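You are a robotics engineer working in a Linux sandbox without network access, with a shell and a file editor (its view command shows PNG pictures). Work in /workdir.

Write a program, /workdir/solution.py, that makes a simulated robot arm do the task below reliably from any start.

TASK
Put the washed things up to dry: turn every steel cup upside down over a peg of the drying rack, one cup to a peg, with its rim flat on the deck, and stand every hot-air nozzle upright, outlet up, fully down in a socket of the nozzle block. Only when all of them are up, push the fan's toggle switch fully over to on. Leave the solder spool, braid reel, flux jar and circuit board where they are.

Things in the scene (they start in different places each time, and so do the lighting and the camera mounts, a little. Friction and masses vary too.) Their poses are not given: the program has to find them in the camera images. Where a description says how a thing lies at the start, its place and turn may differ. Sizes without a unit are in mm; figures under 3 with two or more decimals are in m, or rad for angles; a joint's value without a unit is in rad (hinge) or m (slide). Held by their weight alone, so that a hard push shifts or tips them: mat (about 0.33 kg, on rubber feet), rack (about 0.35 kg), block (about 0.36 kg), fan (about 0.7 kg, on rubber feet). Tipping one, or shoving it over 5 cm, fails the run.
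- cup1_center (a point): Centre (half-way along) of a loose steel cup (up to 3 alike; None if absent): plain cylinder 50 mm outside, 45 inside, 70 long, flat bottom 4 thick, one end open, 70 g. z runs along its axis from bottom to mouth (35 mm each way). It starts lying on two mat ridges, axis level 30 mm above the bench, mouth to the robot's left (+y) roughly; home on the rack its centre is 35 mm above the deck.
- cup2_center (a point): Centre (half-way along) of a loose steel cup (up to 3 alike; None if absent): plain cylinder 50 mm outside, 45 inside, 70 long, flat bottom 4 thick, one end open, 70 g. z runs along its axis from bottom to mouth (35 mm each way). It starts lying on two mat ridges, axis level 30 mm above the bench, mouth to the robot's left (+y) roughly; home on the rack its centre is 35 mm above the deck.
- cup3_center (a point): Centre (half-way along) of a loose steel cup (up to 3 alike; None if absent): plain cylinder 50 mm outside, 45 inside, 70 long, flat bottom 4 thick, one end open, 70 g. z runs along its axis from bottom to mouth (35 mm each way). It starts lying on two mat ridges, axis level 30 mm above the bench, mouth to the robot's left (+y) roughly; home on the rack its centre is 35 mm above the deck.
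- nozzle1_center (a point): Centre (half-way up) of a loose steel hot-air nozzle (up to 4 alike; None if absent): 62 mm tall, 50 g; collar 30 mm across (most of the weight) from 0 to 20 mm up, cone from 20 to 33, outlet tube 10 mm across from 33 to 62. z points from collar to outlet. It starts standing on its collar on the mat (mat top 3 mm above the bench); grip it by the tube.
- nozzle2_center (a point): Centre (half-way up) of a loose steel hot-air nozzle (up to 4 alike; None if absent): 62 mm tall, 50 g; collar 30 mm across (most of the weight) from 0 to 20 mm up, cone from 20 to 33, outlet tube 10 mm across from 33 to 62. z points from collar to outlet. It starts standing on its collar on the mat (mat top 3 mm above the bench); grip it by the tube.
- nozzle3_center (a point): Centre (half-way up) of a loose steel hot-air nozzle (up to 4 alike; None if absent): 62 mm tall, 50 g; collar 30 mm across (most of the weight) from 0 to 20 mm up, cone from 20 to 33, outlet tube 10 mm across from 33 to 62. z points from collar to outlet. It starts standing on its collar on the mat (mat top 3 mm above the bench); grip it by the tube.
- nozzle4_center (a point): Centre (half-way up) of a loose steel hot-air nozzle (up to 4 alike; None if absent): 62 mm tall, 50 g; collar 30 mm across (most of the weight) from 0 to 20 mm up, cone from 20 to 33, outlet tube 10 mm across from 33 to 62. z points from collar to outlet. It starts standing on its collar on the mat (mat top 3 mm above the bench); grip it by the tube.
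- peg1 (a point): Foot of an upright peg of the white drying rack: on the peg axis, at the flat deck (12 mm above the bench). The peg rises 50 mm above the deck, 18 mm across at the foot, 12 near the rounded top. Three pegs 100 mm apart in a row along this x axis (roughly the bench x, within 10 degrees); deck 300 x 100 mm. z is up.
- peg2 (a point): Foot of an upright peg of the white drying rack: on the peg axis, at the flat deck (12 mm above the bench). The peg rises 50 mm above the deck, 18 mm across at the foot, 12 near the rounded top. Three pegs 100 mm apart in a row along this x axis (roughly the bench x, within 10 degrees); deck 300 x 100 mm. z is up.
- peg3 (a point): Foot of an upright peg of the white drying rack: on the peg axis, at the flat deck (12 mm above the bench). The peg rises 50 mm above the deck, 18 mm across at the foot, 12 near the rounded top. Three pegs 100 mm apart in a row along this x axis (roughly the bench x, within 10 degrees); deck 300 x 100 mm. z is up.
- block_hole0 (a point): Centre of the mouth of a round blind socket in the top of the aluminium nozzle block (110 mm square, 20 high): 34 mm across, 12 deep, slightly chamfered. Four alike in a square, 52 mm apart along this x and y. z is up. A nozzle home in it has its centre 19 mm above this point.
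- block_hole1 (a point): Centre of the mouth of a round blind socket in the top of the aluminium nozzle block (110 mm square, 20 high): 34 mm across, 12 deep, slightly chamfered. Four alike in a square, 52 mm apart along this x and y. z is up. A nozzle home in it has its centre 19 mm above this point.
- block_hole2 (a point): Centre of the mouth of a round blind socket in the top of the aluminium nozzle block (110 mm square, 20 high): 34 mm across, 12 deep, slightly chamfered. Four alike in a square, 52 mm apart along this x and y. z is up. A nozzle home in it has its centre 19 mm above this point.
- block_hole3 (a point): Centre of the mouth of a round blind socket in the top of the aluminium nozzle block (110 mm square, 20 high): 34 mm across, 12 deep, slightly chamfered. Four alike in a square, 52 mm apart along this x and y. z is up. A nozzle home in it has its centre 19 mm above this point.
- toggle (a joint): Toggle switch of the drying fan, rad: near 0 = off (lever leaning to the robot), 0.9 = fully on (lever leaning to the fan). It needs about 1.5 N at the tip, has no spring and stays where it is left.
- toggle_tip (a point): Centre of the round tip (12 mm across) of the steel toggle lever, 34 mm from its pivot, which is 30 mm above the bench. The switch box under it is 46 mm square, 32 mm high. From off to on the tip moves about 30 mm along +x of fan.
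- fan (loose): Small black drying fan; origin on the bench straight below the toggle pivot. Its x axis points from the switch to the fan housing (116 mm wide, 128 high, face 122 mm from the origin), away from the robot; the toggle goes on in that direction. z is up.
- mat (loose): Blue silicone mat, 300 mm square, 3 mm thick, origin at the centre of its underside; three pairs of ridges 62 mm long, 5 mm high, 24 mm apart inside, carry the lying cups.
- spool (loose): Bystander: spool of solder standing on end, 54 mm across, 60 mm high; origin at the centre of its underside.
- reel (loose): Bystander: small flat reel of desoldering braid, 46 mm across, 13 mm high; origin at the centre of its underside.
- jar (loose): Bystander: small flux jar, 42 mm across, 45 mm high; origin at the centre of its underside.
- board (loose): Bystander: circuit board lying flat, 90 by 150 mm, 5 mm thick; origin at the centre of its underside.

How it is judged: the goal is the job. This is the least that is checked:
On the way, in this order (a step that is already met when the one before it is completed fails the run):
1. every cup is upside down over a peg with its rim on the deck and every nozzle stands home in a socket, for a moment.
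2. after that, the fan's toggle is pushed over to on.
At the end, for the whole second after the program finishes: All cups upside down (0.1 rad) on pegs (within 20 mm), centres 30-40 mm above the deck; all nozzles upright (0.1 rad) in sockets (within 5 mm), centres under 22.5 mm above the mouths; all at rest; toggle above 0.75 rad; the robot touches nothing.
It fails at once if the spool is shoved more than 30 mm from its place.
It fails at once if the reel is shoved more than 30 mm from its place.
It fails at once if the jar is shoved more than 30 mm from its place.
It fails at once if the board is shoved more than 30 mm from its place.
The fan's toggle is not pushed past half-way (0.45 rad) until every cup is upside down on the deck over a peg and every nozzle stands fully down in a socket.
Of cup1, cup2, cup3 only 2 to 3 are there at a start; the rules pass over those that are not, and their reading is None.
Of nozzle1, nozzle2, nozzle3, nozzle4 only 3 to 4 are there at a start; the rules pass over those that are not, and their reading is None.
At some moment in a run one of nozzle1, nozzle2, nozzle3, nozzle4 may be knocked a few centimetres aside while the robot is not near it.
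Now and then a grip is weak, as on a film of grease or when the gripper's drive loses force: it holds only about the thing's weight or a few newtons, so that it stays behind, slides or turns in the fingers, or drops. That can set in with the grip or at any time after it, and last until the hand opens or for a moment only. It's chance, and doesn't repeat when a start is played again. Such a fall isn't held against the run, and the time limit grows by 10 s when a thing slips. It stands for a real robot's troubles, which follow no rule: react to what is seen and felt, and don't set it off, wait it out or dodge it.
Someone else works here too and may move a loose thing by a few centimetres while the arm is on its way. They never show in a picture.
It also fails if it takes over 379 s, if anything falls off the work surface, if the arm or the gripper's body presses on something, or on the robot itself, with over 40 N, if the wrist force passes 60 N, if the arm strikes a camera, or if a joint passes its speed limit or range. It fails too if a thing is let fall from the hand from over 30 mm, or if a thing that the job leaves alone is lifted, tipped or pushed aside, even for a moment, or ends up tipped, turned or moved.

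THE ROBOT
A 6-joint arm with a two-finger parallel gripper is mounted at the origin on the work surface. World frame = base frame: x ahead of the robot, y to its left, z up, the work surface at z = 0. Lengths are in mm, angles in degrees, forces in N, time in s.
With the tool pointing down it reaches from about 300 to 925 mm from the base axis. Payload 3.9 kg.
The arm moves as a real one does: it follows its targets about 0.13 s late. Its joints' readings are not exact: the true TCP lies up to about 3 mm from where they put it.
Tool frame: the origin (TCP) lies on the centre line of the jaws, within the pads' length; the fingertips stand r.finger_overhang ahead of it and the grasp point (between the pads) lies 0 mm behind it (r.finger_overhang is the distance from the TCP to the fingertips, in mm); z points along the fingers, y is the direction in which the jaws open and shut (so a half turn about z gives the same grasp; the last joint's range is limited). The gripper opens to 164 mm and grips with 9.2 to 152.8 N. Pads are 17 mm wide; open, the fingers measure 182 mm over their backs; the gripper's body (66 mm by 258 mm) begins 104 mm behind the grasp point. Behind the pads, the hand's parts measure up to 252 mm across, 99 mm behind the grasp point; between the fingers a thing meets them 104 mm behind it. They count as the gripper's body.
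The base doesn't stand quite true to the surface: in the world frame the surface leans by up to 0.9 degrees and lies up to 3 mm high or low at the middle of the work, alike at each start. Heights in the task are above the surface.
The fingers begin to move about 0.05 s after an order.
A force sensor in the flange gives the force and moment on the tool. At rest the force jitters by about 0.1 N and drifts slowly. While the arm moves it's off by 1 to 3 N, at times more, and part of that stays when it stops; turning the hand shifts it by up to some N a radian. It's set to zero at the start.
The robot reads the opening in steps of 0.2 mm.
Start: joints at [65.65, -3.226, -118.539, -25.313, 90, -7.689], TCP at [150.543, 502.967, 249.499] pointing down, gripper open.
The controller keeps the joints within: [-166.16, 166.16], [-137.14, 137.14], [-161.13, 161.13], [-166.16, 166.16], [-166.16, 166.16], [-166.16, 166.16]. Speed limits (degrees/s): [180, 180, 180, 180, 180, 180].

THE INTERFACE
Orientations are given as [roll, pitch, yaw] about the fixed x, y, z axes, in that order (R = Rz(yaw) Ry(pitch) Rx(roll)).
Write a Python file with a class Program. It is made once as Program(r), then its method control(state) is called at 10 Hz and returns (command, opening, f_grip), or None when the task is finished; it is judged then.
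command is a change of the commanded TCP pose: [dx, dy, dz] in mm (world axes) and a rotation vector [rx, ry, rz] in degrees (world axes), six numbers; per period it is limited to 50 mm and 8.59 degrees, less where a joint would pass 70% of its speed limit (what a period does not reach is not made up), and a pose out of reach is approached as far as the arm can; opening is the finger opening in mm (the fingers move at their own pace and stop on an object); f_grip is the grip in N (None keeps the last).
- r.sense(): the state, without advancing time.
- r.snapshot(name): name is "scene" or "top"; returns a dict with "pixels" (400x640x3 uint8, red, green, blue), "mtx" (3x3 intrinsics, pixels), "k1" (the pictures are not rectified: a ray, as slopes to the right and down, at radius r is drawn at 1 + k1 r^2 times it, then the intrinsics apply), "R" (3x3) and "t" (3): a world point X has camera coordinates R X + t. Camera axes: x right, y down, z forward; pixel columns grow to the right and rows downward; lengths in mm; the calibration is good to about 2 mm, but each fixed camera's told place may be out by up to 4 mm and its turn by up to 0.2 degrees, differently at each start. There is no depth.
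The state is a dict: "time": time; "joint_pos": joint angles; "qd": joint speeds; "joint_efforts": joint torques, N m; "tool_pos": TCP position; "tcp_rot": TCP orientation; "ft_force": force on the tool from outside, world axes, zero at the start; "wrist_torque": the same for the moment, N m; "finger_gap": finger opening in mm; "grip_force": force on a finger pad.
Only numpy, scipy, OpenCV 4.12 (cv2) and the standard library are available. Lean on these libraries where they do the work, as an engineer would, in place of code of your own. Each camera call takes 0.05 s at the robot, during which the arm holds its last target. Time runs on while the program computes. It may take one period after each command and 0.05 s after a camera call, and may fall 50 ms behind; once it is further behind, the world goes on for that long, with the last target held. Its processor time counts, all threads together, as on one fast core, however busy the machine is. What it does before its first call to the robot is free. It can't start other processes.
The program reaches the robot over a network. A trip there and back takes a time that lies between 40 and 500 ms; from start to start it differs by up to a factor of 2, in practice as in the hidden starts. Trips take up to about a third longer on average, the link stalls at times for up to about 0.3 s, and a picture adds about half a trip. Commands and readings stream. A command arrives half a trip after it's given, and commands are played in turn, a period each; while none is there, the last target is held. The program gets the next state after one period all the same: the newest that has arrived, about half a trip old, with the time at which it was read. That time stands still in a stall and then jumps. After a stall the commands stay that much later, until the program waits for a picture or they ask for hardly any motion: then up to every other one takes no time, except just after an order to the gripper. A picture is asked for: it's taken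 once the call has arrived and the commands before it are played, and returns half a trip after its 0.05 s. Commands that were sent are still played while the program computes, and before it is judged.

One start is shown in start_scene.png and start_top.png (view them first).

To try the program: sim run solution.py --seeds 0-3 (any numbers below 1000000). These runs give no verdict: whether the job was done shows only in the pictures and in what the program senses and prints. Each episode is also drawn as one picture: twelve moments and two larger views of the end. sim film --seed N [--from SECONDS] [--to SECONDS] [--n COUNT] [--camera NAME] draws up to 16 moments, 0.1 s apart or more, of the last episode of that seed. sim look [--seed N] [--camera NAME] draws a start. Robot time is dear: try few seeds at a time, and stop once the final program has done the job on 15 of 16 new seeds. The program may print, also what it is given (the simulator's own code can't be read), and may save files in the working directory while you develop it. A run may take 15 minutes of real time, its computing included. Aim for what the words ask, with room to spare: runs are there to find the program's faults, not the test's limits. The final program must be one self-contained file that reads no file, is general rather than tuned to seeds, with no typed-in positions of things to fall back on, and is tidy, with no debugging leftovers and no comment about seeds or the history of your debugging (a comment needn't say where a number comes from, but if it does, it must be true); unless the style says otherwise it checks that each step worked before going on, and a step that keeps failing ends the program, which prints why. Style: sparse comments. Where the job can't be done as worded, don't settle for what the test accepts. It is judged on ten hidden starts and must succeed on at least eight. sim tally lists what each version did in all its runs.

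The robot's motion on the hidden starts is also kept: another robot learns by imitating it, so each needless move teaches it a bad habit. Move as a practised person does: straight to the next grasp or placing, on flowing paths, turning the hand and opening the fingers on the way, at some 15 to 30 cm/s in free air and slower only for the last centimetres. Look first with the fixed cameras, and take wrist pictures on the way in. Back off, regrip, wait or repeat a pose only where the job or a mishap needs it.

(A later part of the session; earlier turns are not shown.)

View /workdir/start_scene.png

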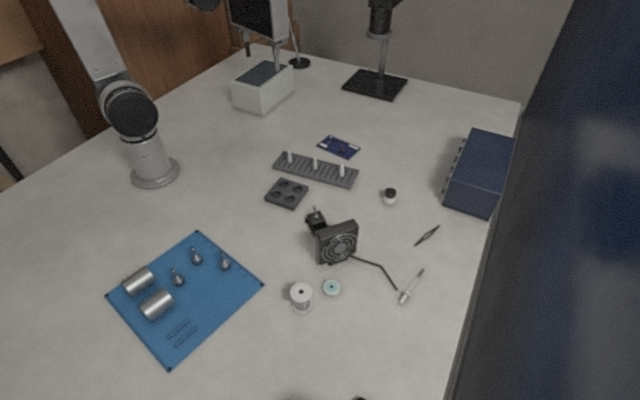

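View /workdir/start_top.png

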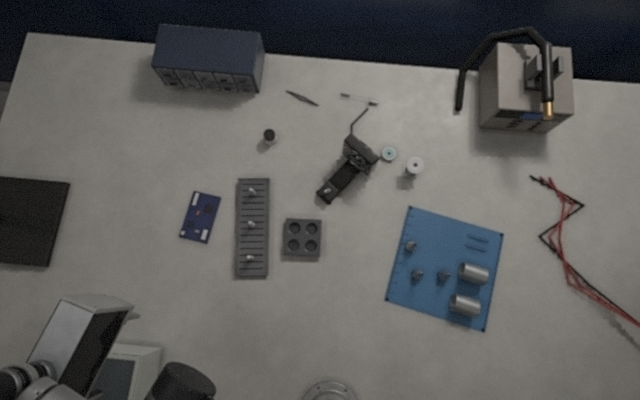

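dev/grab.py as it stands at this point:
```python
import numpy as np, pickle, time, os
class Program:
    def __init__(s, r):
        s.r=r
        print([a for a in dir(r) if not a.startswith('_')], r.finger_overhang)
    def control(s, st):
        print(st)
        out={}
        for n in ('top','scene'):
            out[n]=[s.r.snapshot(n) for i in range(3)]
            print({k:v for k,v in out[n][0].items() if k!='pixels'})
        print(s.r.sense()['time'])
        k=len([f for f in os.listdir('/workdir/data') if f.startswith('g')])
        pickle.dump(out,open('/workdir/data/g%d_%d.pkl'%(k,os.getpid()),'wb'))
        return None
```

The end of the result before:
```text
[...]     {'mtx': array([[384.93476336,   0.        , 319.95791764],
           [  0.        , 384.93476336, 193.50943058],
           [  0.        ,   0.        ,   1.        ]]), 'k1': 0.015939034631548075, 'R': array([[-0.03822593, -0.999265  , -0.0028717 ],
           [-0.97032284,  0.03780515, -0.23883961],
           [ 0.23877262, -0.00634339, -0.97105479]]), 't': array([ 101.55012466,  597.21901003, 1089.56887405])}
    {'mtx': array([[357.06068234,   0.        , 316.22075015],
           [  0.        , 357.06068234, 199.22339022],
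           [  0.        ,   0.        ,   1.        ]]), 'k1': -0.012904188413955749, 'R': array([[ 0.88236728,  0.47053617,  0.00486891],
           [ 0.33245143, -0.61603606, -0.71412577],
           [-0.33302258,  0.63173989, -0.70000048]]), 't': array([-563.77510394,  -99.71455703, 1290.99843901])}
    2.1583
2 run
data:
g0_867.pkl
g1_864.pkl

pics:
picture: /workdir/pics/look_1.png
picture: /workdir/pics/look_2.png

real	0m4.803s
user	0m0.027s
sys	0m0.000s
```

```bash
cd /workdir; cat > dev/v.py <<'E'
import pickle,cv2,numpy as np,glob
d=pickle.load(open(glob.glob('data/g0*')[0],'rb'))
for n in d:
    s=d[n][0]; print(n,-s['R'].T@s['t'])
    a=[x['pixels'].astype(float) for x in d[n]]
    print((a[0]-a[1]).std()/1.414)
m=d['top'][0]['pixels'][:,:,::-1]
cv2.imwrite('pics/a.png',cv2.resize(m[110:350,210:530],None,fx=5,fy=5,interpolation=cv2.INTER_CUBIC))
m=d['scene'][0]['pixels'][:,:,::-1]
cv2.imwrite('pics/b.png',cv2.resize(m[130:380,90:410],None,fx=5,fy=5,interpolation=cv2.INTER_CUBIC))
E
python3 dev/v.py
```

View /workdir/pics/a.png

View /workdir/pics/b.png

View /workdir/pics/look_1.png

View /workdir/pics/look_2.png

```text
top [ 323.2178763    85.80908848 1200.96224331]
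1.8127831723293617
scene [ 960.53857914 -611.7263945   835.235767  ]
2.506441977269488
```

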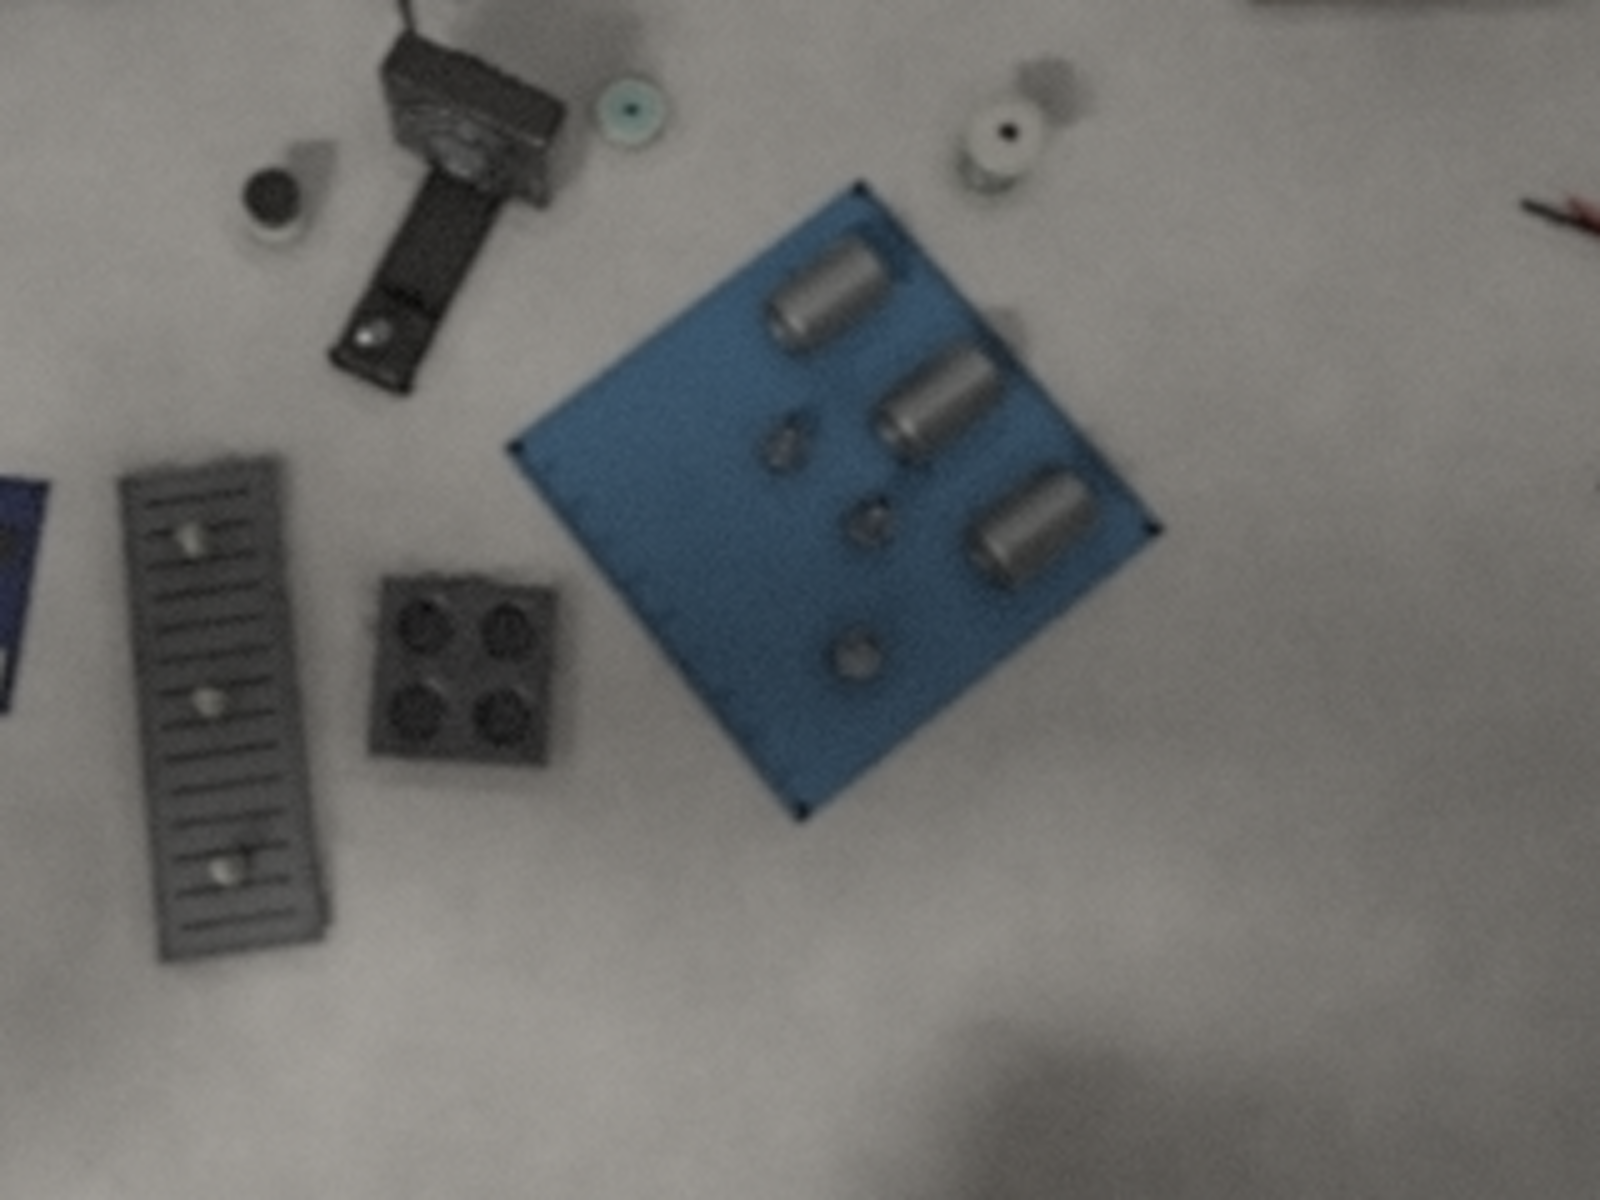

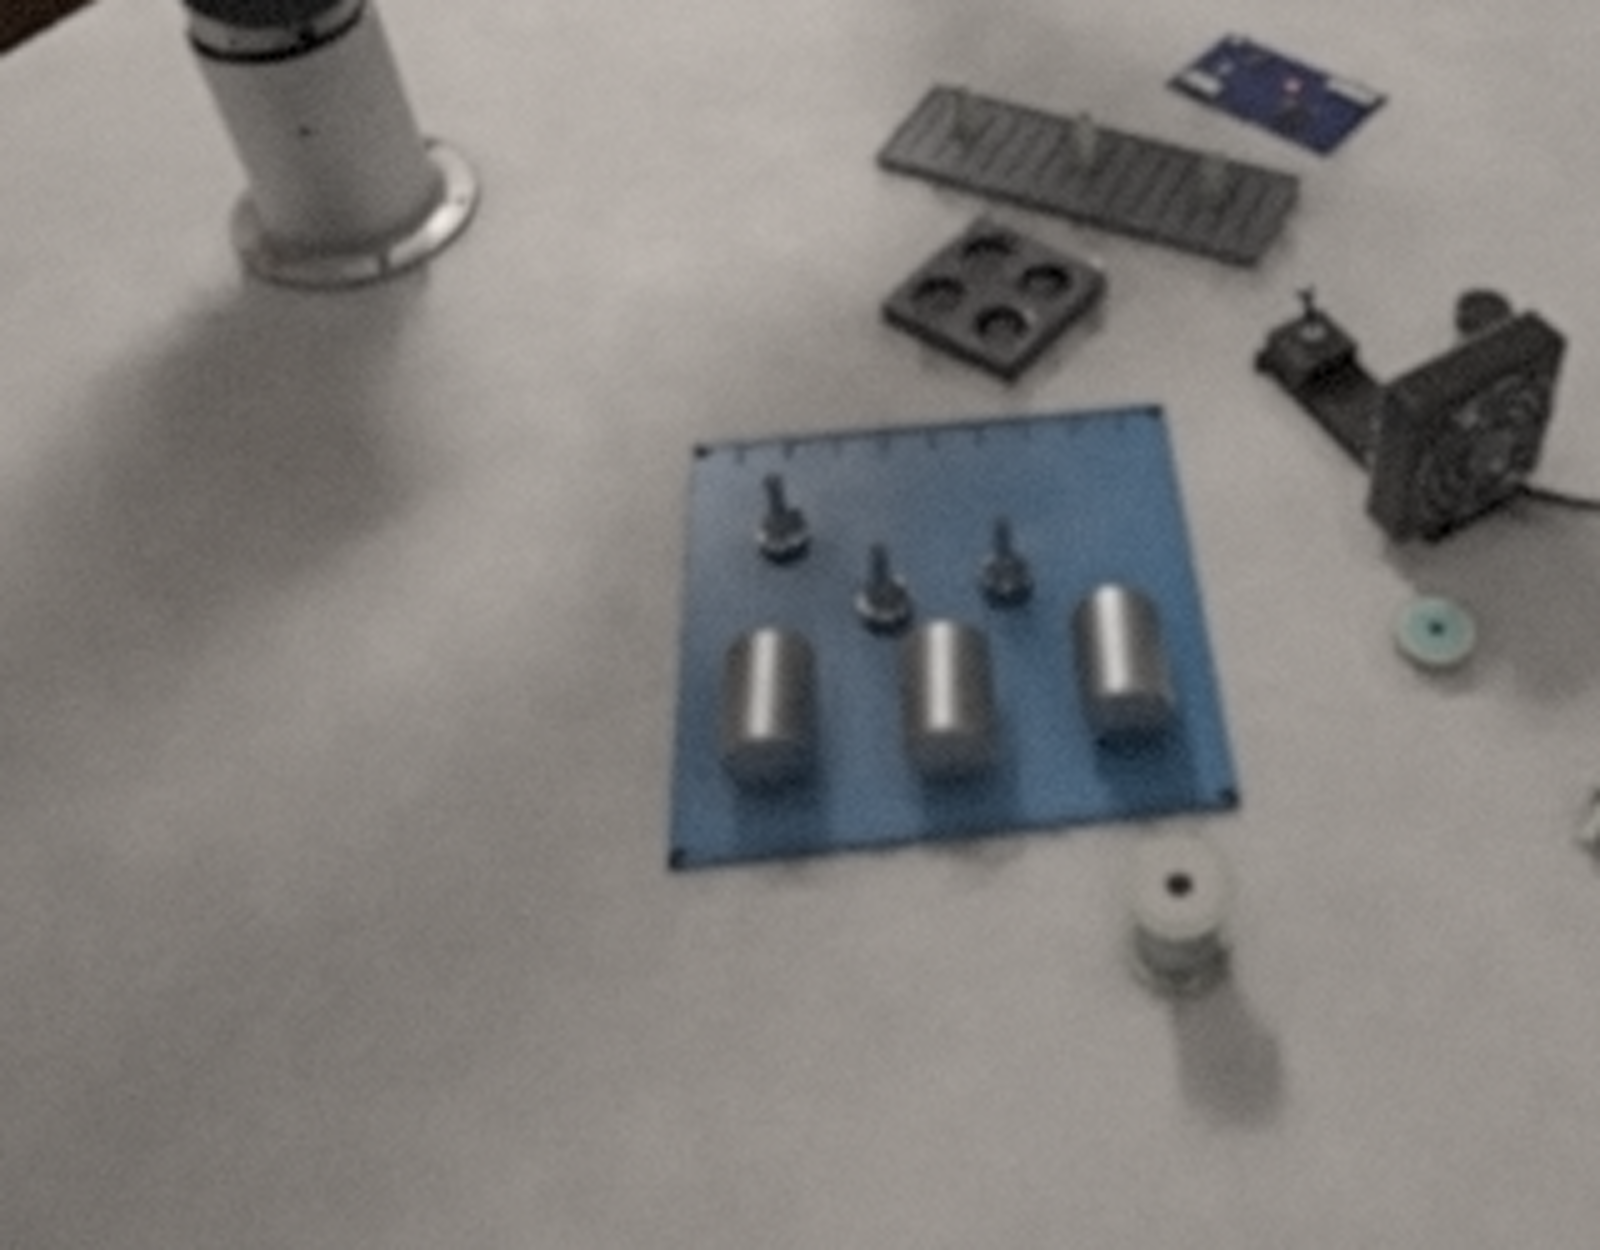

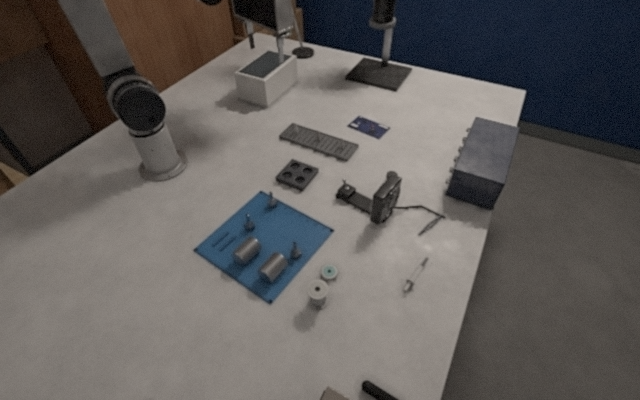

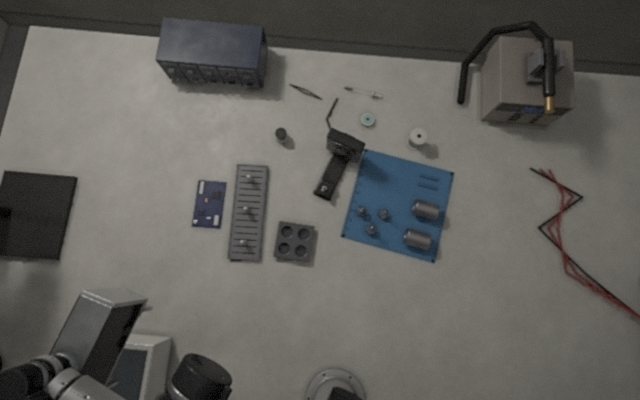

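```bash
cd /workdir; rm data/*; cat > dev/explore.py <<'E'
import numpy as np, pickle, os
from scipy.spatial.transform import Rotation as Ro
def ori(yaw,tilt=0):
    return Ro.from_euler('z',yaw,degrees=True)*Ro.from_euler('y',tilt,degrees=True)*Ro.from_euler('x',180,degrees=True)
class Program:
    def __init__(s, r):
        s.r=r; s.g=None; s.log=[]; s.pics=[]; s.open=164
    def snap(s):
        s.pics.append((s.r.snapshot('top'),s.r.snapshot('scene'),s.r.sense()))
    def go(s,p,R):
        p=np.array(p,float); d=p-s.p; w=(R*s.R.inv()).as_rotvec(degrees=True)
        n=int(max(np.linalg.norm(d)/22,np.linalg.norm(w)/4,4))
        u=np.linspace(0,1,n+1); u=3*u*u-2*u**3
        for k in np.diff(u): yield np.r_[d*k,w*k]
        s.p=p; s.R=R
        for i in range(8): yield np.zeros(6)
    def run(s):
        s.snap()
        s.open=40
        for p,R,o in [((450,200,200),ori(90),40),((480,100,120),ori(0),30),((480,220,170),ori(90,45),70),((450,-300,140),ori(90,-45),70),((450,-200,130),ori(45),30),((500,0,170),ori(-45),10),((400,-100,200),ori(0,-30),10)]:
            s.open=o
            yield from s.go(p,R); s.snap()
    def control(s, st):
        s.st=st
        if s.g is None:
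            s.p=st['tool_pos'].copy(); s.R=Ro.from_euler('xyz',st['tcp_rot'],degrees=True); s.g=s.run()
        c=next(s.g,None)
        s.log.append((st,c,s.open))
        if c is None:
            f='/workdir/data/e_%d.pkl'%len(os.listdir('/workdir/data')); print(f)
            pickle.dump((s.log,s.pics),open(f,'wb')); return None
        return c,s.open,20
E
sim run dev/explore.py --seeds 0; ls pics
```

```text
seed 0: ran (27.97 s)
  peaks (forces smoothed over 0.04 s; joint_speed as a share of its limit): {'wrist_N': 3.31, 'joint_speed': 0.44}
  printed:
    /workdir/data/e_0.pkl
seed 0 drawn, picture: /workdir/pics/film_3_0.png
1 run
a.png
b.png
film_3_0.png
look_1.png
look_2.png
```

```bash
cd /workdir; cat > dev/v.py <<'E'
import pickle,cv2,numpy as np,glob
np.set_printoptions(precision=2,suppress=True,linewidth=200)
log,pics=pickle.load(open('data/e_0.pkl','rb'))
def proj(c,X):
    P=c['R']@X+c['t']; u=P[:2]/P[2]; u=u*(1+c['k1']*u@u); return c['mtx'][:2,:2]@u+c['mtx'][:2,2]
for k in (0,1):
  T=[]
  for p in pics[1:7]:
    c=p[k]; u=proj(c,p[2]['tool_pos']); 
    im=cv2.warpAffine(c['pixels'][:,:,::-1],np.array([[4,0,280-4*u[0]],[0,4,330-4*u[1]]]),(560,560),flags=cv2.INTER_CUBIC)
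    cv2.circle(im,(280,330),2,(0,0,255),-1); T.append(im)
  cv2.imwrite('pics/%s.png'%'ab'[k],np.vstack([np.hstack(T[:3]),np.hstack(T[3:])]))
for st,c,o in log[:70]: print(round(st['time'],2),st['tool_pos'],st['ft_force'],st['wrist_torque'],st['finger_gap'],c)
for p in pics: print(p[2]['joint_pos'],p[2]['tool_pos'],p[2]['ft_force'],p[2]['wrist_torque'])
E
python3 dev/v.py
```

View /workdir/pics/a.png

View /workdir/pics/b.png

View /workdir/pics/film_3_0.png

```text
0.0 [150.5  502.84 249.37] [0. 0. 0.] [-0. -0.  0.] 164.052 [ 2.4  -2.43 -0.4   0.   -0.    0.13]
0.84 [150.49 502.88 249.42] [ 0.07 -0.16 -0.19] [-0.   -0.    0.01] 164.052 [ 6.86 -6.93 -1.13  0.   -0.    0.38]
0.91 [150.47 502.86 249.38] [ 0.14 -0.15  0.06] [-0.   -0.   -0.01] 164.052 [ 10.79 -10.91  -1.78   0.    -0.     0.6 ]
1.0 [150.49 502.84 249.38] [ 0.02 -0.12 -0.13] [-0. -0. -0.] 164.052 [ 14.19 -14.35  -2.34   0.    -0.     0.79]
1.14 [151.59 502.44 250.08] [-0.75  1.08  0.11] [0.1  0.07 0.  ] 154.938 [ 17.07 -17.26  -2.81   0.    -0.     0.95]
1.24 [155.32 498.69 249.49] [-1.84  1.63  0.04] [0.11 0.13 0.  ] 140.61599999999999 [ 19.43 -19.65  -3.2    0.    -0.     1.08]
1.32 [161.47 492.4  248.24] [-1.59  1.01 -0.1 ] [ 0.08  0.08 -0.01] 128.247 [ 21.26 -21.5   -3.51   0.    -0.     1.18]
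1.41 [170.23 483.5  246.67] [-1.07  1.96 -0.25] [ 0.1   0.1  -0.01] 115.878 [ 22.57 -22.83  -3.72   0.    -0.     1.26]
1.53 [187.84 465.94 243.85] [-2.17  1.51 -0.27] [0.08 0.11 0.01] 97.216 [ 23.36 -23.62  -3.85   0.    -0.     1.3 ]
1.61 [200.6  453.29 241.84] [-1.09  1.75  0.32] [0.07 0.08 0.01] 86.14899999999999 [ 23.62 -23.89  -3.89   0.    -0.     1.31]
1.73 [222.99 430.79 238.12] [-0.99  1.62 -0.49] [0.07 0.06 0.01] 68.789 [ 23.36 -23.62  -3.85   0.    -0.     1.3 ]
1.81 [240.59 413.16 235.27] [-1.48  1.26 -0.55] [0.04 0.06 0.01] 56.202999999999996 [ 22.57 -22.83  -3.72   0.    -0.     1.26]
1.93 [266.69 386.94 230.98] [-0.2   1.16 -0.31] [0.06 0.05 0.  ] 42.315 [ 21.26 -21.5   -3.51   0.    -0.     1.18]
2.04 [293.73 359.69 226.55] [ 1.96 -1.72 -0.73] [-0.24 -0.27  0.01] 40.145 [ 19.43 -19.65  -3.2    0.    -0.     1.08]
2.14 [312.37 340.39 223.35] [-2.7   2.27 -0.6 ] [ 0.12  0.12 -0.  ] 39.928 [ 17.07 -17.26  -2.81   0.    -0.     0.95]
2.21 [326.17 326.71 221.65] [-3.99  1.06  0.27] [ 0.07  0.13 -0.  ] 39.928 [ 14.19 -14.35  -2.34   0.    -0.     0.79]
2.34 [355.35 297.31 217.05] [-1.39  1.11 -0.46] [0.02 0.05 0.01] 39.928 [ 10.79 -10.91  -1.78   0.    -0.     0.6 ]
2.42 [373.03 279.27 214.09] [-1.66  0.43 -0.08] [-0.01  0.02  0.01] 39.928 [ 6.86 -6.93 -1.13  0.   -0.    0.38]
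2.54 [394.97 255.5  209.19] [-3.21 -0.02 -0.48] [-0.04  0.04 -0.  ] 39.928 [ 2.4  -2.43 -0.4   0.   -0.    0.13]
2.6 [405.25 244.92 207.43] [-2.17 -0.75 -0.46] [-0.07 -0.01  0.  ] 39.928 [0. 0. 0. 0. 0. 0.]
2.72 [423.17 226.54 204.44] [-1.78  1.02 -1.08] [-0.05  0.01 -0.01] 39.928 [0. 0. 0. 0. 0. 0.]
2.83 [435.94 213.41 202.31] [-2.03 -0.22  0.08] [-0.09 -0.   -0.01] 39.928 [0. 0. 0. 0. 0. 0.]
2.93 [444.39 204.76 200.9 ] [-1.45 -0.02 -0.28] [-0.08 -0.03  0.  ] 39.928 [0. 0. 0. 0. 0. 0.]
3.02 [448.02 201.3  200.34] [-2.03 -0.44 -0.16] [-0.07  0.01  0.01] 39.928 [0. 0. 0. 0. 0. 0.]
3.09 [449.12 200.44 200.24] [-2.07  0.7  -0.32] [-0.01  0.05 -0.01] 39.928 [0. 0. 0. 0. 0. 0.]
3.21 [449.67 200.23 200.17] [-2.54  0.25 -0.6 ] [-0.01  0.06 -0.  ] 39.928 [0. 0. 0. 0. 0. 0.]
3.33 [449.87 200.23 200.19] [-2.58  0.41 -0.25] [0.02 0.08 0.01] 39.928 [0. 0. 0. 0. 0. 0.]
3.38 [449.87 200.21 200.13] [-2.7   0.3  -0.38] [0.01 0.09 0.01] 39.928 [ 0.18 -0.6  -0.48  0.    0.   -0.54]
4.38 [450.08 200.1  200.15] [-2.72  0.19 -0.25] [0.01 0.09 0.  ] 39.928 [ 0.52 -1.73 -1.38  0.    0.   -1.56]
4.49 [450.05 200.11 200.13] [-3.03  0.49 -0.5 ] [0.01 0.09 0.  ] 39.928 [ 0.82 -2.74 -2.19  0.    0.   -2.47]
4.56 [450.02 200.14 200.11] [-2.66  0.58 -0.26] [0.   0.09 0.01] 39.928 [ 1.09 -3.64 -2.92  0.    0.   -3.28]
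4.7 [450.36 199.93 200.17] [-3.1   0.69  0.02] [ 0.02  0.09 -0.  ] 32.55 [ 1.33 -4.43 -3.55  0.    0.   -3.99]
4.78 [451.05 199.48 200.21] [-2.94  0.49 -0.08] [ 0.02  0.09 -0.  ] 30.38 [ 1.53 -5.11 -4.09  0.    0.   -4.6 ]
4.9 [451.69 197.43 198.61] [-2.25  0.73  0.04] [0.04 0.09 0.  ] 29.945999999999998 [ 1.7  -5.67 -4.54  0.    0.   -5.11]
5.0 [452.37 194.58 196.15] [-2.01  0.53  0.12] [0.04 0.08 0.01] 29.945999999999998 [ 1.84 -6.12 -4.9   0.    0.   -5.51]
5.09 [453.4  191.19 193.46] [-1.82  0.83 -0.4 ] [0.02 0.05 0.01] 29.945999999999998 [ 1.94 -6.46 -5.17  0.    0.   -5.82]
5.2 [454.74 186.65 189.79] [-1.01  0.22 -0.48] [0.04 0.02 0.  ] 29.945999999999998 [ 2.01 -6.69 -5.35  0.    0.   -6.02]
5.28 [455.86 183.   186.89] [-0.55  0.16 -0.07] [ 0.03  0.01 -0.01] 29.945999999999998 [ 2.04 -6.8  -5.44  0.    0.   -6.12]
5.4 [457.76 176.63 181.76] [-0.08  0.82 -0.81] [ 0.03 -0.01 -0.01] 29.945999999999998 [ 2.04 -6.8  -5.44  0.    0.   -6.12]
5.5 [459.54 170.91 177.23] [ 0.48 -0.17 -0.15] [ 0.01 -0.04 -0.01] 29.945999999999998 [ 2.01 -6.69 -5.35  0.    0.   -6.02]
5.59 [461.25 165.17 172.59] [0.75 0.21 0.47] [-0.01 -0.07 -0.02] 29.945999999999998 [ 1.94 -6.46 -5.17  0.    0.   -5.82]
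5.7 [463.4  158.04 166.86] [ 2.65 -0.75  0.21] [-0.03 -0.11 -0.02] 29.945999999999998 [ 1.84 -6.12 -4.9   0.    0.   -5.51]
5.8 [465.45 151.31 161.46] [ 3.38 -1.14  0.09] [-0.03 -0.12 -0.01] 29.945999999999998 [ 1.7  -5.67 -4.54  0.    0.   -5.11]
5.86 [466.63 147.32 158.29] [ 4.03 -1.82  0.21] [-0.05 -0.15 -0.03] 29.945999999999998 [ 1.53 -5.11 -4.09  0.    0.   -4.6 ]
5.99 [469.31 138.43 151.14] [ 5.22 -1.5   0.1 ] [-0.08 -0.17 -0.03] 29.945999999999998 [ 1.33 -4.43 -3.55  0.    0.   -3.99]
6.1 [471.4  131.4  145.51] [ 5.28 -2.38  0.46] [-0.11 -0.18 -0.04] 29.945999999999998 [ 1.09 -3.64 -2.92  0.    0.   -3.28]
6.19 [473.13 125.73 141.02] [ 5.42 -4.58  0.05] [-0.15 -0.22 -0.06] 29.945999999999998 [ 0.82 -2.74 -2.19  0.    0.   -2.47]
6.28 [474.56 120.92 137.12] [ 5.31 -4.17  0.18] [-0.15 -0.22 -0.06] 29.945999999999998 [ 0.52 -1.73 -1.38  0.    0.   -1.56]
6.38 [476.23 115.19 132.51] [ 5.93 -5.37  0.09] [-0.21 -0.21 -0.06] 29.945999999999998 [ 0.18 -0.6  -0.48  0.    0.   -0.54]
6.46 [477.27 111.64 129.65] [ 6.04 -5.67 -0.3 ] [-0.21 -0.23 -0.06] 29.945999999999998 [0. 0. 0. 0. 0. 0.]
6.59 [478.88 106.42 125.52] [ 6.23 -6.27 -0.35] [-0.23 -0.24 -0.08] 29.945999999999998 [0. 0. 0. 0. 0. 0.]
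6.69 [479.74 103.5  123.17] [ 7.19 -6.34 -0.02] [-0.23 -0.24 -0.08] 29.945999999999998 [0. 0. 0. 0. 0. 0.]
6.8 [480.24 101.39 121.45] [ 6.03 -6.81 -0.07] [-0.27 -0.23 -0.08] 29.945999999999998 [0. 0. 0. 0. 0. 0.]
6.9 [480.27 100.58 120.59] [ 6.12 -6.95  0.73] [-0.25 -0.23 -0.09] 29.945999999999998 [0. 0. 0. 0. 0. 0.]
6.99 [480.27 100.37 120.38] [ 6.6  -6.6   0.24] [-0.25 -0.23 -0.08] 29.945999999999998 [0. 0. 0. 0. 0. 0.]
7.1 [480.18 100.35 120.3 ] [ 6.24 -6.44  0.13] [-0.24 -0.23 -0.08] 29.945999999999998 [0. 0. 0. 0. 0. 0.]
7.2 [480.13 100.33 120.24] [ 6.35 -6.42 -0.  ] [-0.23 -0.23 -0.07] 29.945999999999998 [0. 0. 0. 0. 0. 0.]
7.29 [480.1  100.26 120.21] [ 6.23 -6.32 -0.12] [-0.24 -0.23 -0.09] 29.945999999999998 [ 0.    0.61  0.25 -0.18  0.18  0.43]
8.28 [480.05 100.1  120.13] [ 6.57 -6.63 -0.1 ] [-0.23 -0.24 -0.08] 29.945999999999998 [ 0.    1.75  0.73 -0.51  0.51  1.24]
8.37 [480.03 100.11 120.12] [ 6.71 -6.68 -0.16] [-0.24 -0.24 -0.07] 29.945999999999998 [ 0.    2.8   1.16 -0.82  0.82  1.98]
8.47 [480.04 100.05 120.13] [ 6.75 -6.68  0.25] [-0.23 -0.24 -0.08] 29.945999999999998 [ 0.    3.73  1.56 -1.09  1.09  2.64]
8.58 [479.58  99.83 119.82] [ 6.29 -7.02 -0.52] [-0.29 -0.2  -0.09] 39.277 [ 0.    4.57  1.9  -1.34  1.34  3.23]
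8.68 [479.43 100.75 120.07] [ 6.17 -7.58 -0.7 ] [-0.29 -0.24 -0.08] 53.382 [ 0.    5.3   2.21 -1.55  1.55  3.75]
8.78 [479.72 102.94 121.14] [ 7.22 -6.93 -0.28] [-0.22 -0.28 -0.06] 66.619 [ 0.    5.92  2.47 -1.74  1.74  4.19]
8.88 [479.91 105.49 122.26] [ 6.13 -7.28 -1.32] [-0.19 -0.3  -0.06] 69.44 [ 0.    6.44  2.68 -1.89  1.89  4.56]
8.97 [479.9  109.15 123.69] [ 6.46 -7.91 -0.29] [-0.16 -0.34 -0.05] 69.874 [ 0.    6.86  2.86 -2.01  2.01  4.85]
9.08 [479.94 114.07 125.69] [ 5.54 -6.09 -0.64] [-0.   -0.41 -0.02] 70.091 [ 0.    7.17  2.99 -2.1   2.1   5.07]
9.18 [479.99 118.4  127.52] [ 5.95 -6.28 -0.85] [-0.   -0.42 -0.02] 70.091 [ 0.    7.38  3.07 -2.16  2.16  5.22]
9.22 [479.99 121.05 128.62] [ 5.25 -6.34 -1.71] [ 0.04 -0.42 -0.  ] 70.091 [ 0.    7.48  3.12 -2.19  2.19  5.3 ]
9.33 [479.97 127.45 131.24] [ 6.18 -5.24 -2.1 ] [ 0.17 -0.51 -0.  ] 70.091 [ 0.    7.48  3.12 -2.19  2.19  5.3 ]
[  65.65   -3.22 -118.54  -25.29   90.     -7.69] [150.49 502.84 249.39] [-0.   -0.02  0.08] [-0.01 -0.    0.  ]
[  15.76   -3.86 -128.31  -34.46   90.03  -74.24] [450.05 200.11 200.12] [-2.81  0.38 -0.53] [0.01 0.1  0.  ]
[   3.55    5.88 -136.06  -51.96   89.99    3.55] [480.06 100.1  120.12] [ 6.78 -6.8   0.03] [-0.24 -0.25 -0.07]
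[  35.46   19.52 -101.3    -0.74   54.85  -44.81] [480.07 220.13 170.14] [-2.84 -3.58 -6.38] [ 1.79  0.02 -0.02]
[ -54.41   26.24  -91.27   11.63  114.32 -153.16] [ 450.02 -299.89  140.11] [-2.94 -1.54  6.1 ] [-1.62  0.1   0.07]
[ -32.16    4.63 -134.96  -49.6    90.03  -77.16] [ 450.04 -199.87  130.12] [ 3.29 -2.25 -0.17] [-0.08 -0.14 -0.02]
[  -8.05    0.41 -130.36  -40.78   89.98   36.96] [500.     0.11 170.07] [  4.74 -13.39  -0.42] [-0.48 -0.17 -0.13]
[ -35.41  -17.66 -161.05  -77.03  106.44  -32.07] [ 415.66 -107.15  221.79] [ 6.17 -7.2   3.72] [-0.2   0.9  -0.19]
```

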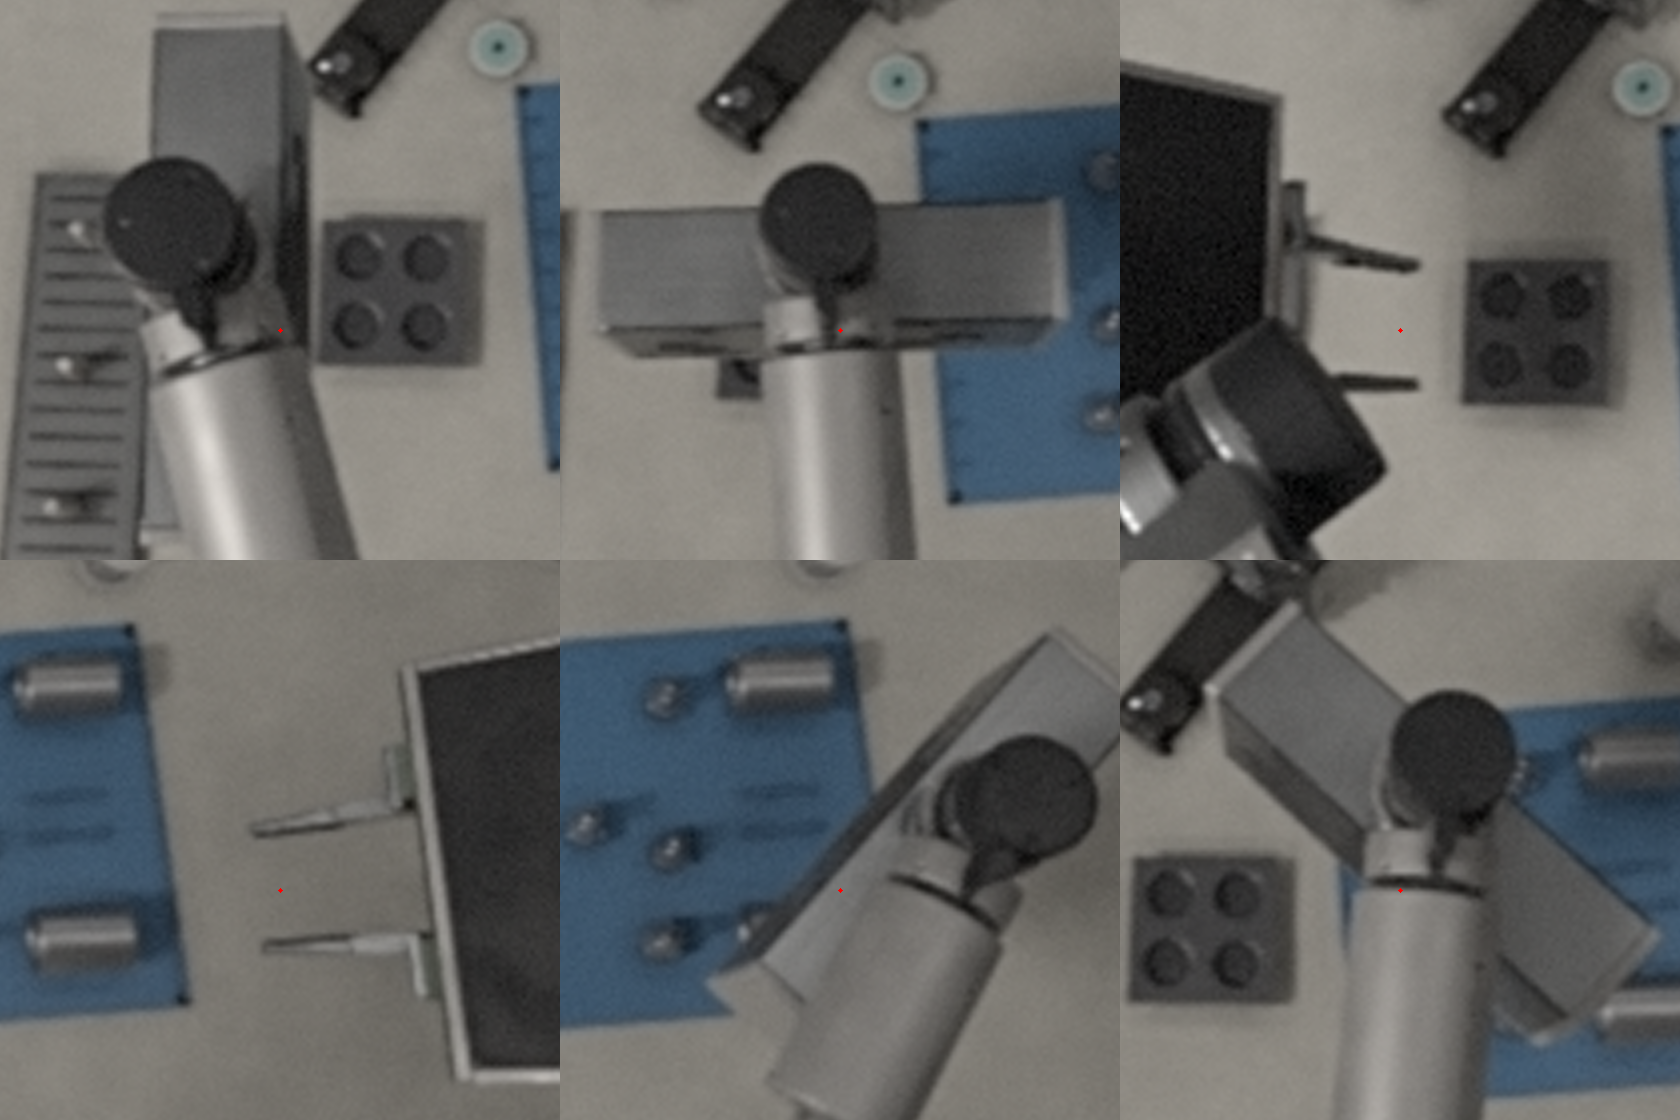

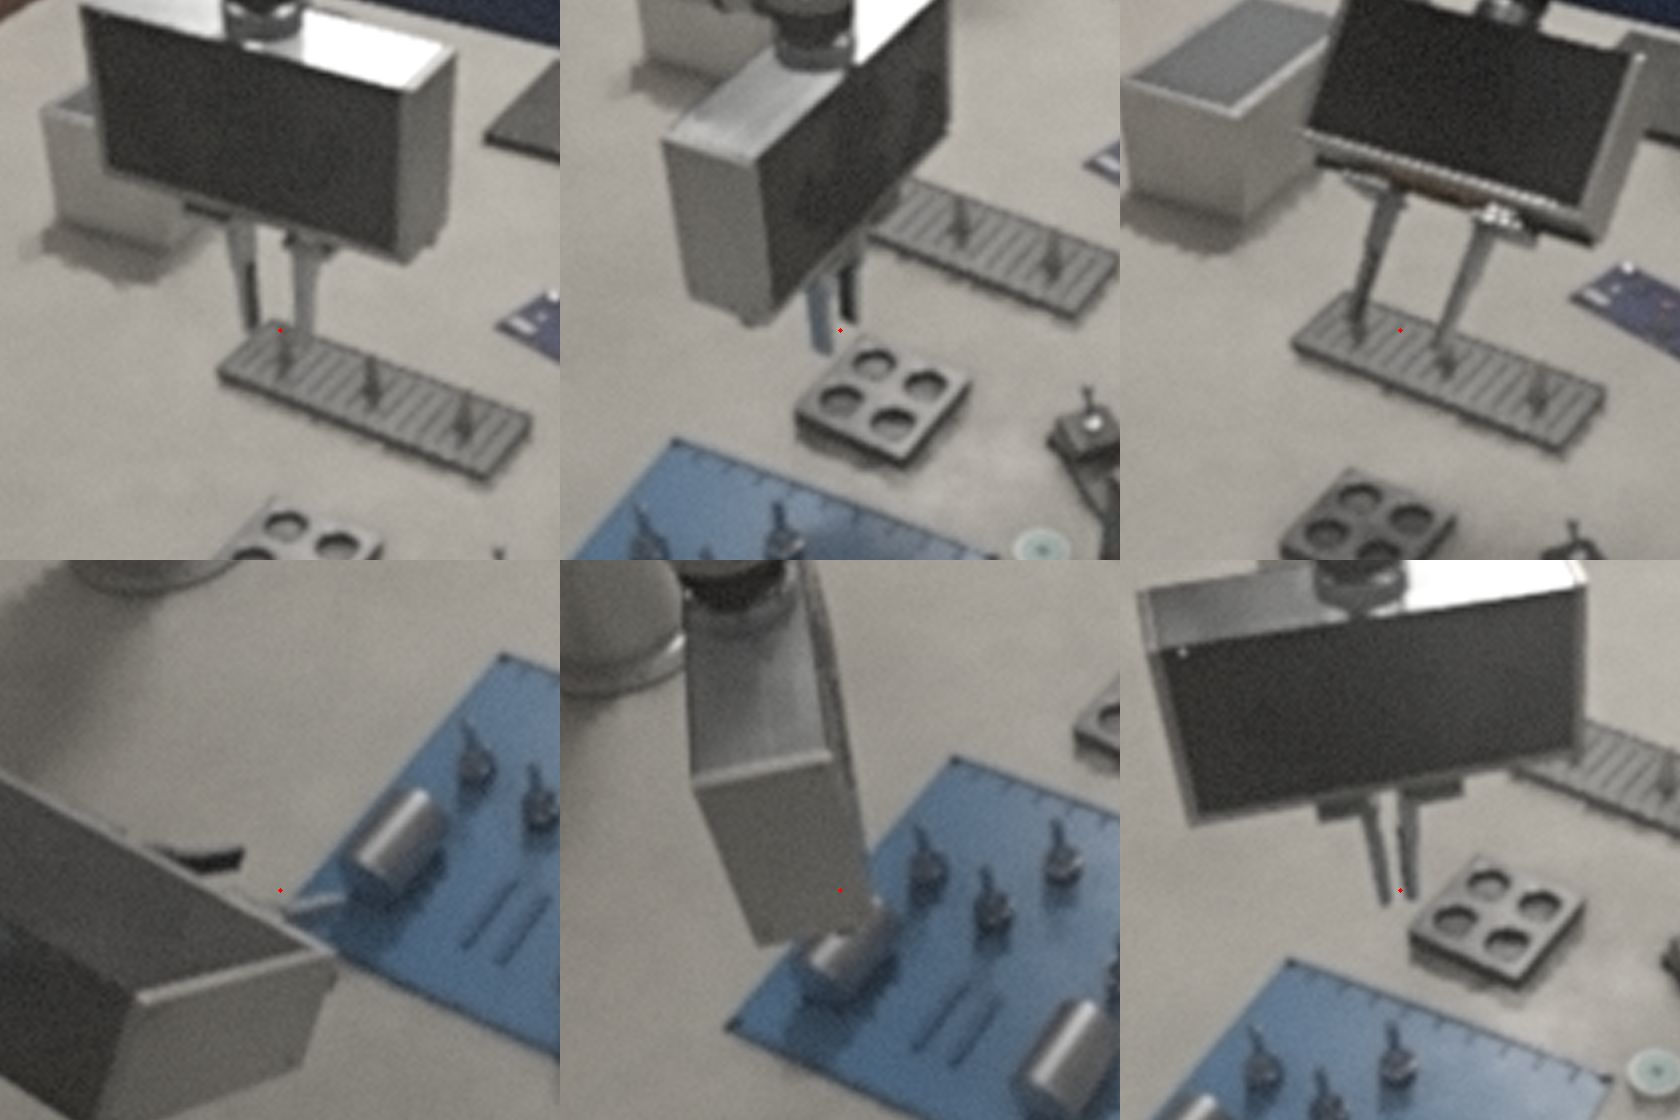

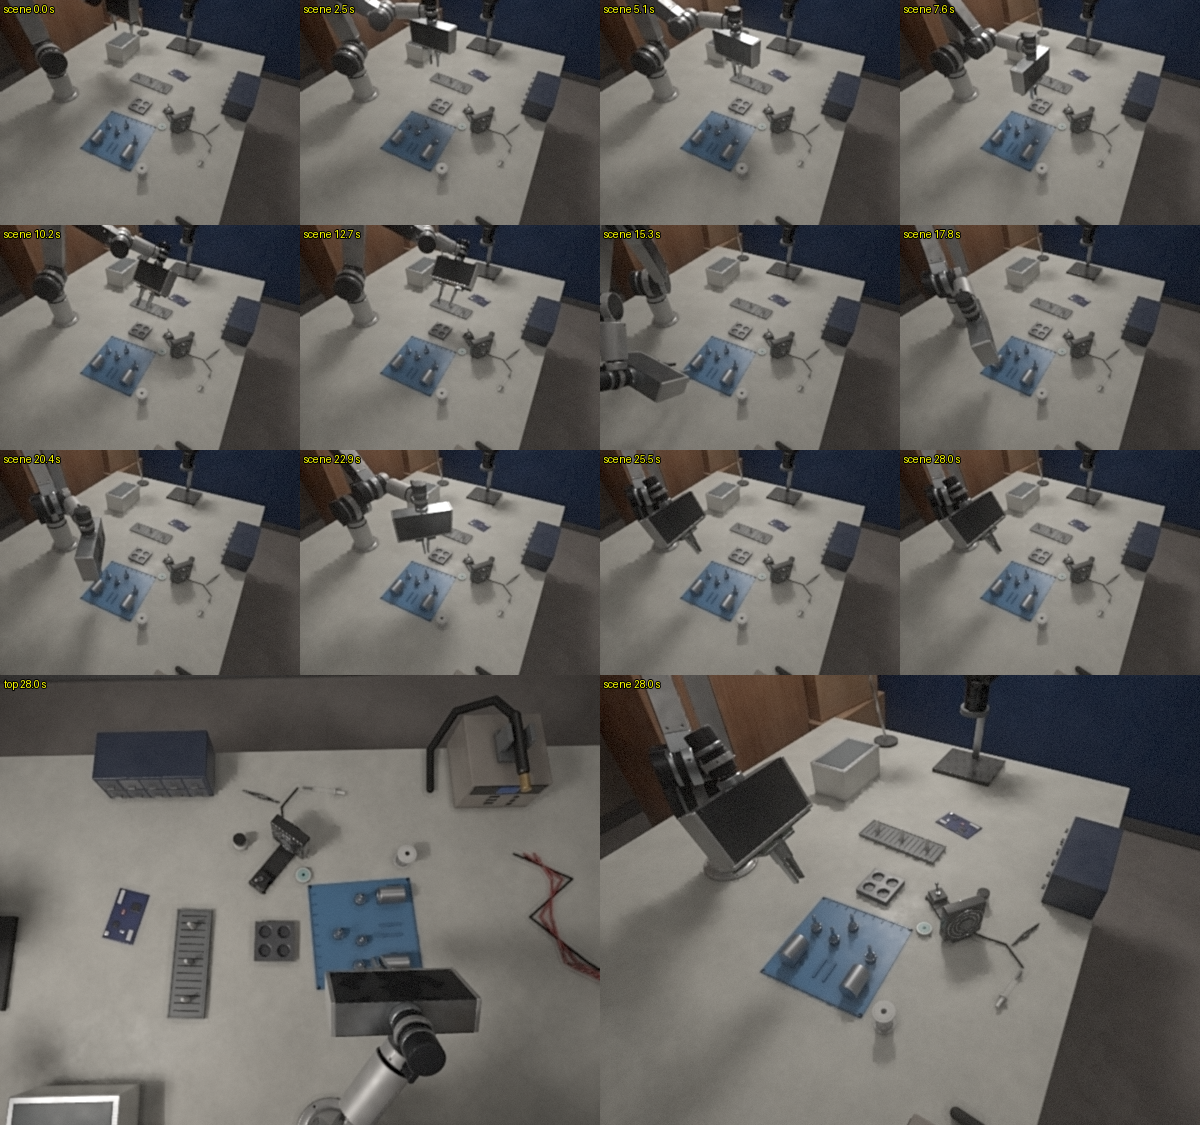

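```bash
cd /workdir; cat > dev/kin.py <<'E'
import pickle,numpy as np
from scipy.spatial.transform import Rotation as Ro
from scipy.optimize import least_squares
np.set_printoptions(precision=3,suppress=True,linewidth=200)
log,pics=pickle.load(open('data/e_0.pkl','rb'))
Q=np.array([l[0]['joint_pos'] for l in log]);P=np.array([l[0]['tool_pos'] for l in log]);R=Ro.from_euler('xyz',[l[0]['tcp_rot'] for l in log],degrees=True)
r=lambda a,q:Ro.from_euler(a,q,degrees=True)
import itertools
for s5,s6,ax in itertools.product((1,-1),(1,-1),'xz'):
  for ax6 in 'xyz':
    M=r('z',Q[:,0])*r('y',Q[:,1]-Q[:,2]+Q[:,3]-90)*r(ax,s5*(Q[:,4]-90))*r(ax6,s6*Q[:,5])
    D=M.inv()*R; e=np.degrees((D*D.mean().inv()).magnitude()).max()
    if e<3: print(s5,s6,ax,ax6,e,D.mean().as_euler('xyz',degrees=True)); best=(s5,s6,ax,ax6)
s5,s6,ax,ax6=best
F=[r('z',Q[:,0]*0),r('z',Q[:,0])];F.append(F[1]*r('y',Q[:,1]));F.append(F[2]*r('y',-Q[:,2]));F.append(F[3]*r('y',Q[:,3]-90));F.append(F[4]*r(ax,s5*(Q[:,4]-90)))
cols=[(1,0),(1,1),(1,2),(2,0),(2,2),(3,0),(3,2),(4,0),(4,2),(5,0),(5,1),(5,2)]
A=np.stack([F[i].as_matrix()[:,:,j].ravel() for i,j in cols],1)
x=np.linalg.lstsq(A,P.ravel(),rcond=None)[0]
print(dict(zip(cols,x.round(2).tolist())),abs(A@x-P.ravel()).max())
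E
python3 dev/kin.py
cat > dev/grab.py <<'E'
import numpy as np, pickle, os
class Program:
    def __init__(s, r): s.r=r
    def control(s, st):
        out=(s.r.snapshot('top'),s.r.snapshot('scene'),st)
        f='/workdir/data/g_%d.pkl'%(abs(out[0]['t'][0])*1000); print(f, s.r.sense()['time'])
        pickle.dump(out,open(f,'wb'))
E
sim run dev/grab.py --seeds 0-19 | grep -E "data|ran"|paste - -
```

```text
1 -1 x z 6.20052248196293e-14 [180.   0.   0.]
{(1, 0): 0.0, (1, 1): 70.23, (1, 2): 273.52, (2, 0): 0.0, (2, 2): 422.98, (3, 0): 0.0, (3, 2): 355.59, (4, 0): 111.32, (4, 2): 0.0, (5, 0): 111.32, (5, 1): 0.0, (5, 2): -294.29} 9.379164112033322e-13
seed 0: ran (2.16 s)	    /workdir/data/g_79029.pkl 0.7167
seed 1: ran (2.07 s)	    /workdir/data/g_101550.pkl 0.65
seed 2: ran (1.97 s)	    /workdir/data/g_123578.pkl 0.575
seed 3: ran (2.23 s)	    /workdir/data/g_40095.pkl 0.8083
seed 4: ran (2.4 s)	    /workdir/data/g_33501.pkl 0.95
seed 5: ran (2.23 s)	    /workdir/data/g_127092.pkl 0.8167
seed 6: ran (2.02 s)	    /workdir/data/g_49896.pkl 0.6167
seed 7: ran (2.26 s)	    /workdir/data/g_28766.pkl 0.825
seed 8: ran (2.12 s)	    /workdir/data/g_114888.pkl 0.7167
seed 9: ran (2.1 s)	    /workdir/data/g_98645.pkl 0.6917
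seed 10: ran (2.2 s)	    /workdir/data/g_46397.pkl 0.75
seed 11: ran (2.02 s)	    /workdir/data/g_54526.pkl 0.625
seed 12: ran (2.17 s)	    /workdir/data/g_111619.pkl 0.725
seed 13: ran (2.06 s)	    /workdir/data/g_78189.pkl 0.6417
seed 14: ran (2.33 s)	    /workdir/data/g_55379.pkl 0.8917
seed 15: ran (2.18 s)	    /workdir/data/g_69531.pkl 0.775
seed 16: ran (2.18 s)	    /workdir/data/g_29788.pkl 0.75
seed 17: ran (2.34 s)	    /workdir/data/g_77164.pkl 0.8833
seed 18: ran (1.99 s)	    /workdir/data/g_16501.pkl 0.6
seed 19: ran (2.11 s)	    /workdir/data/g_80392.pkl 0.7
```

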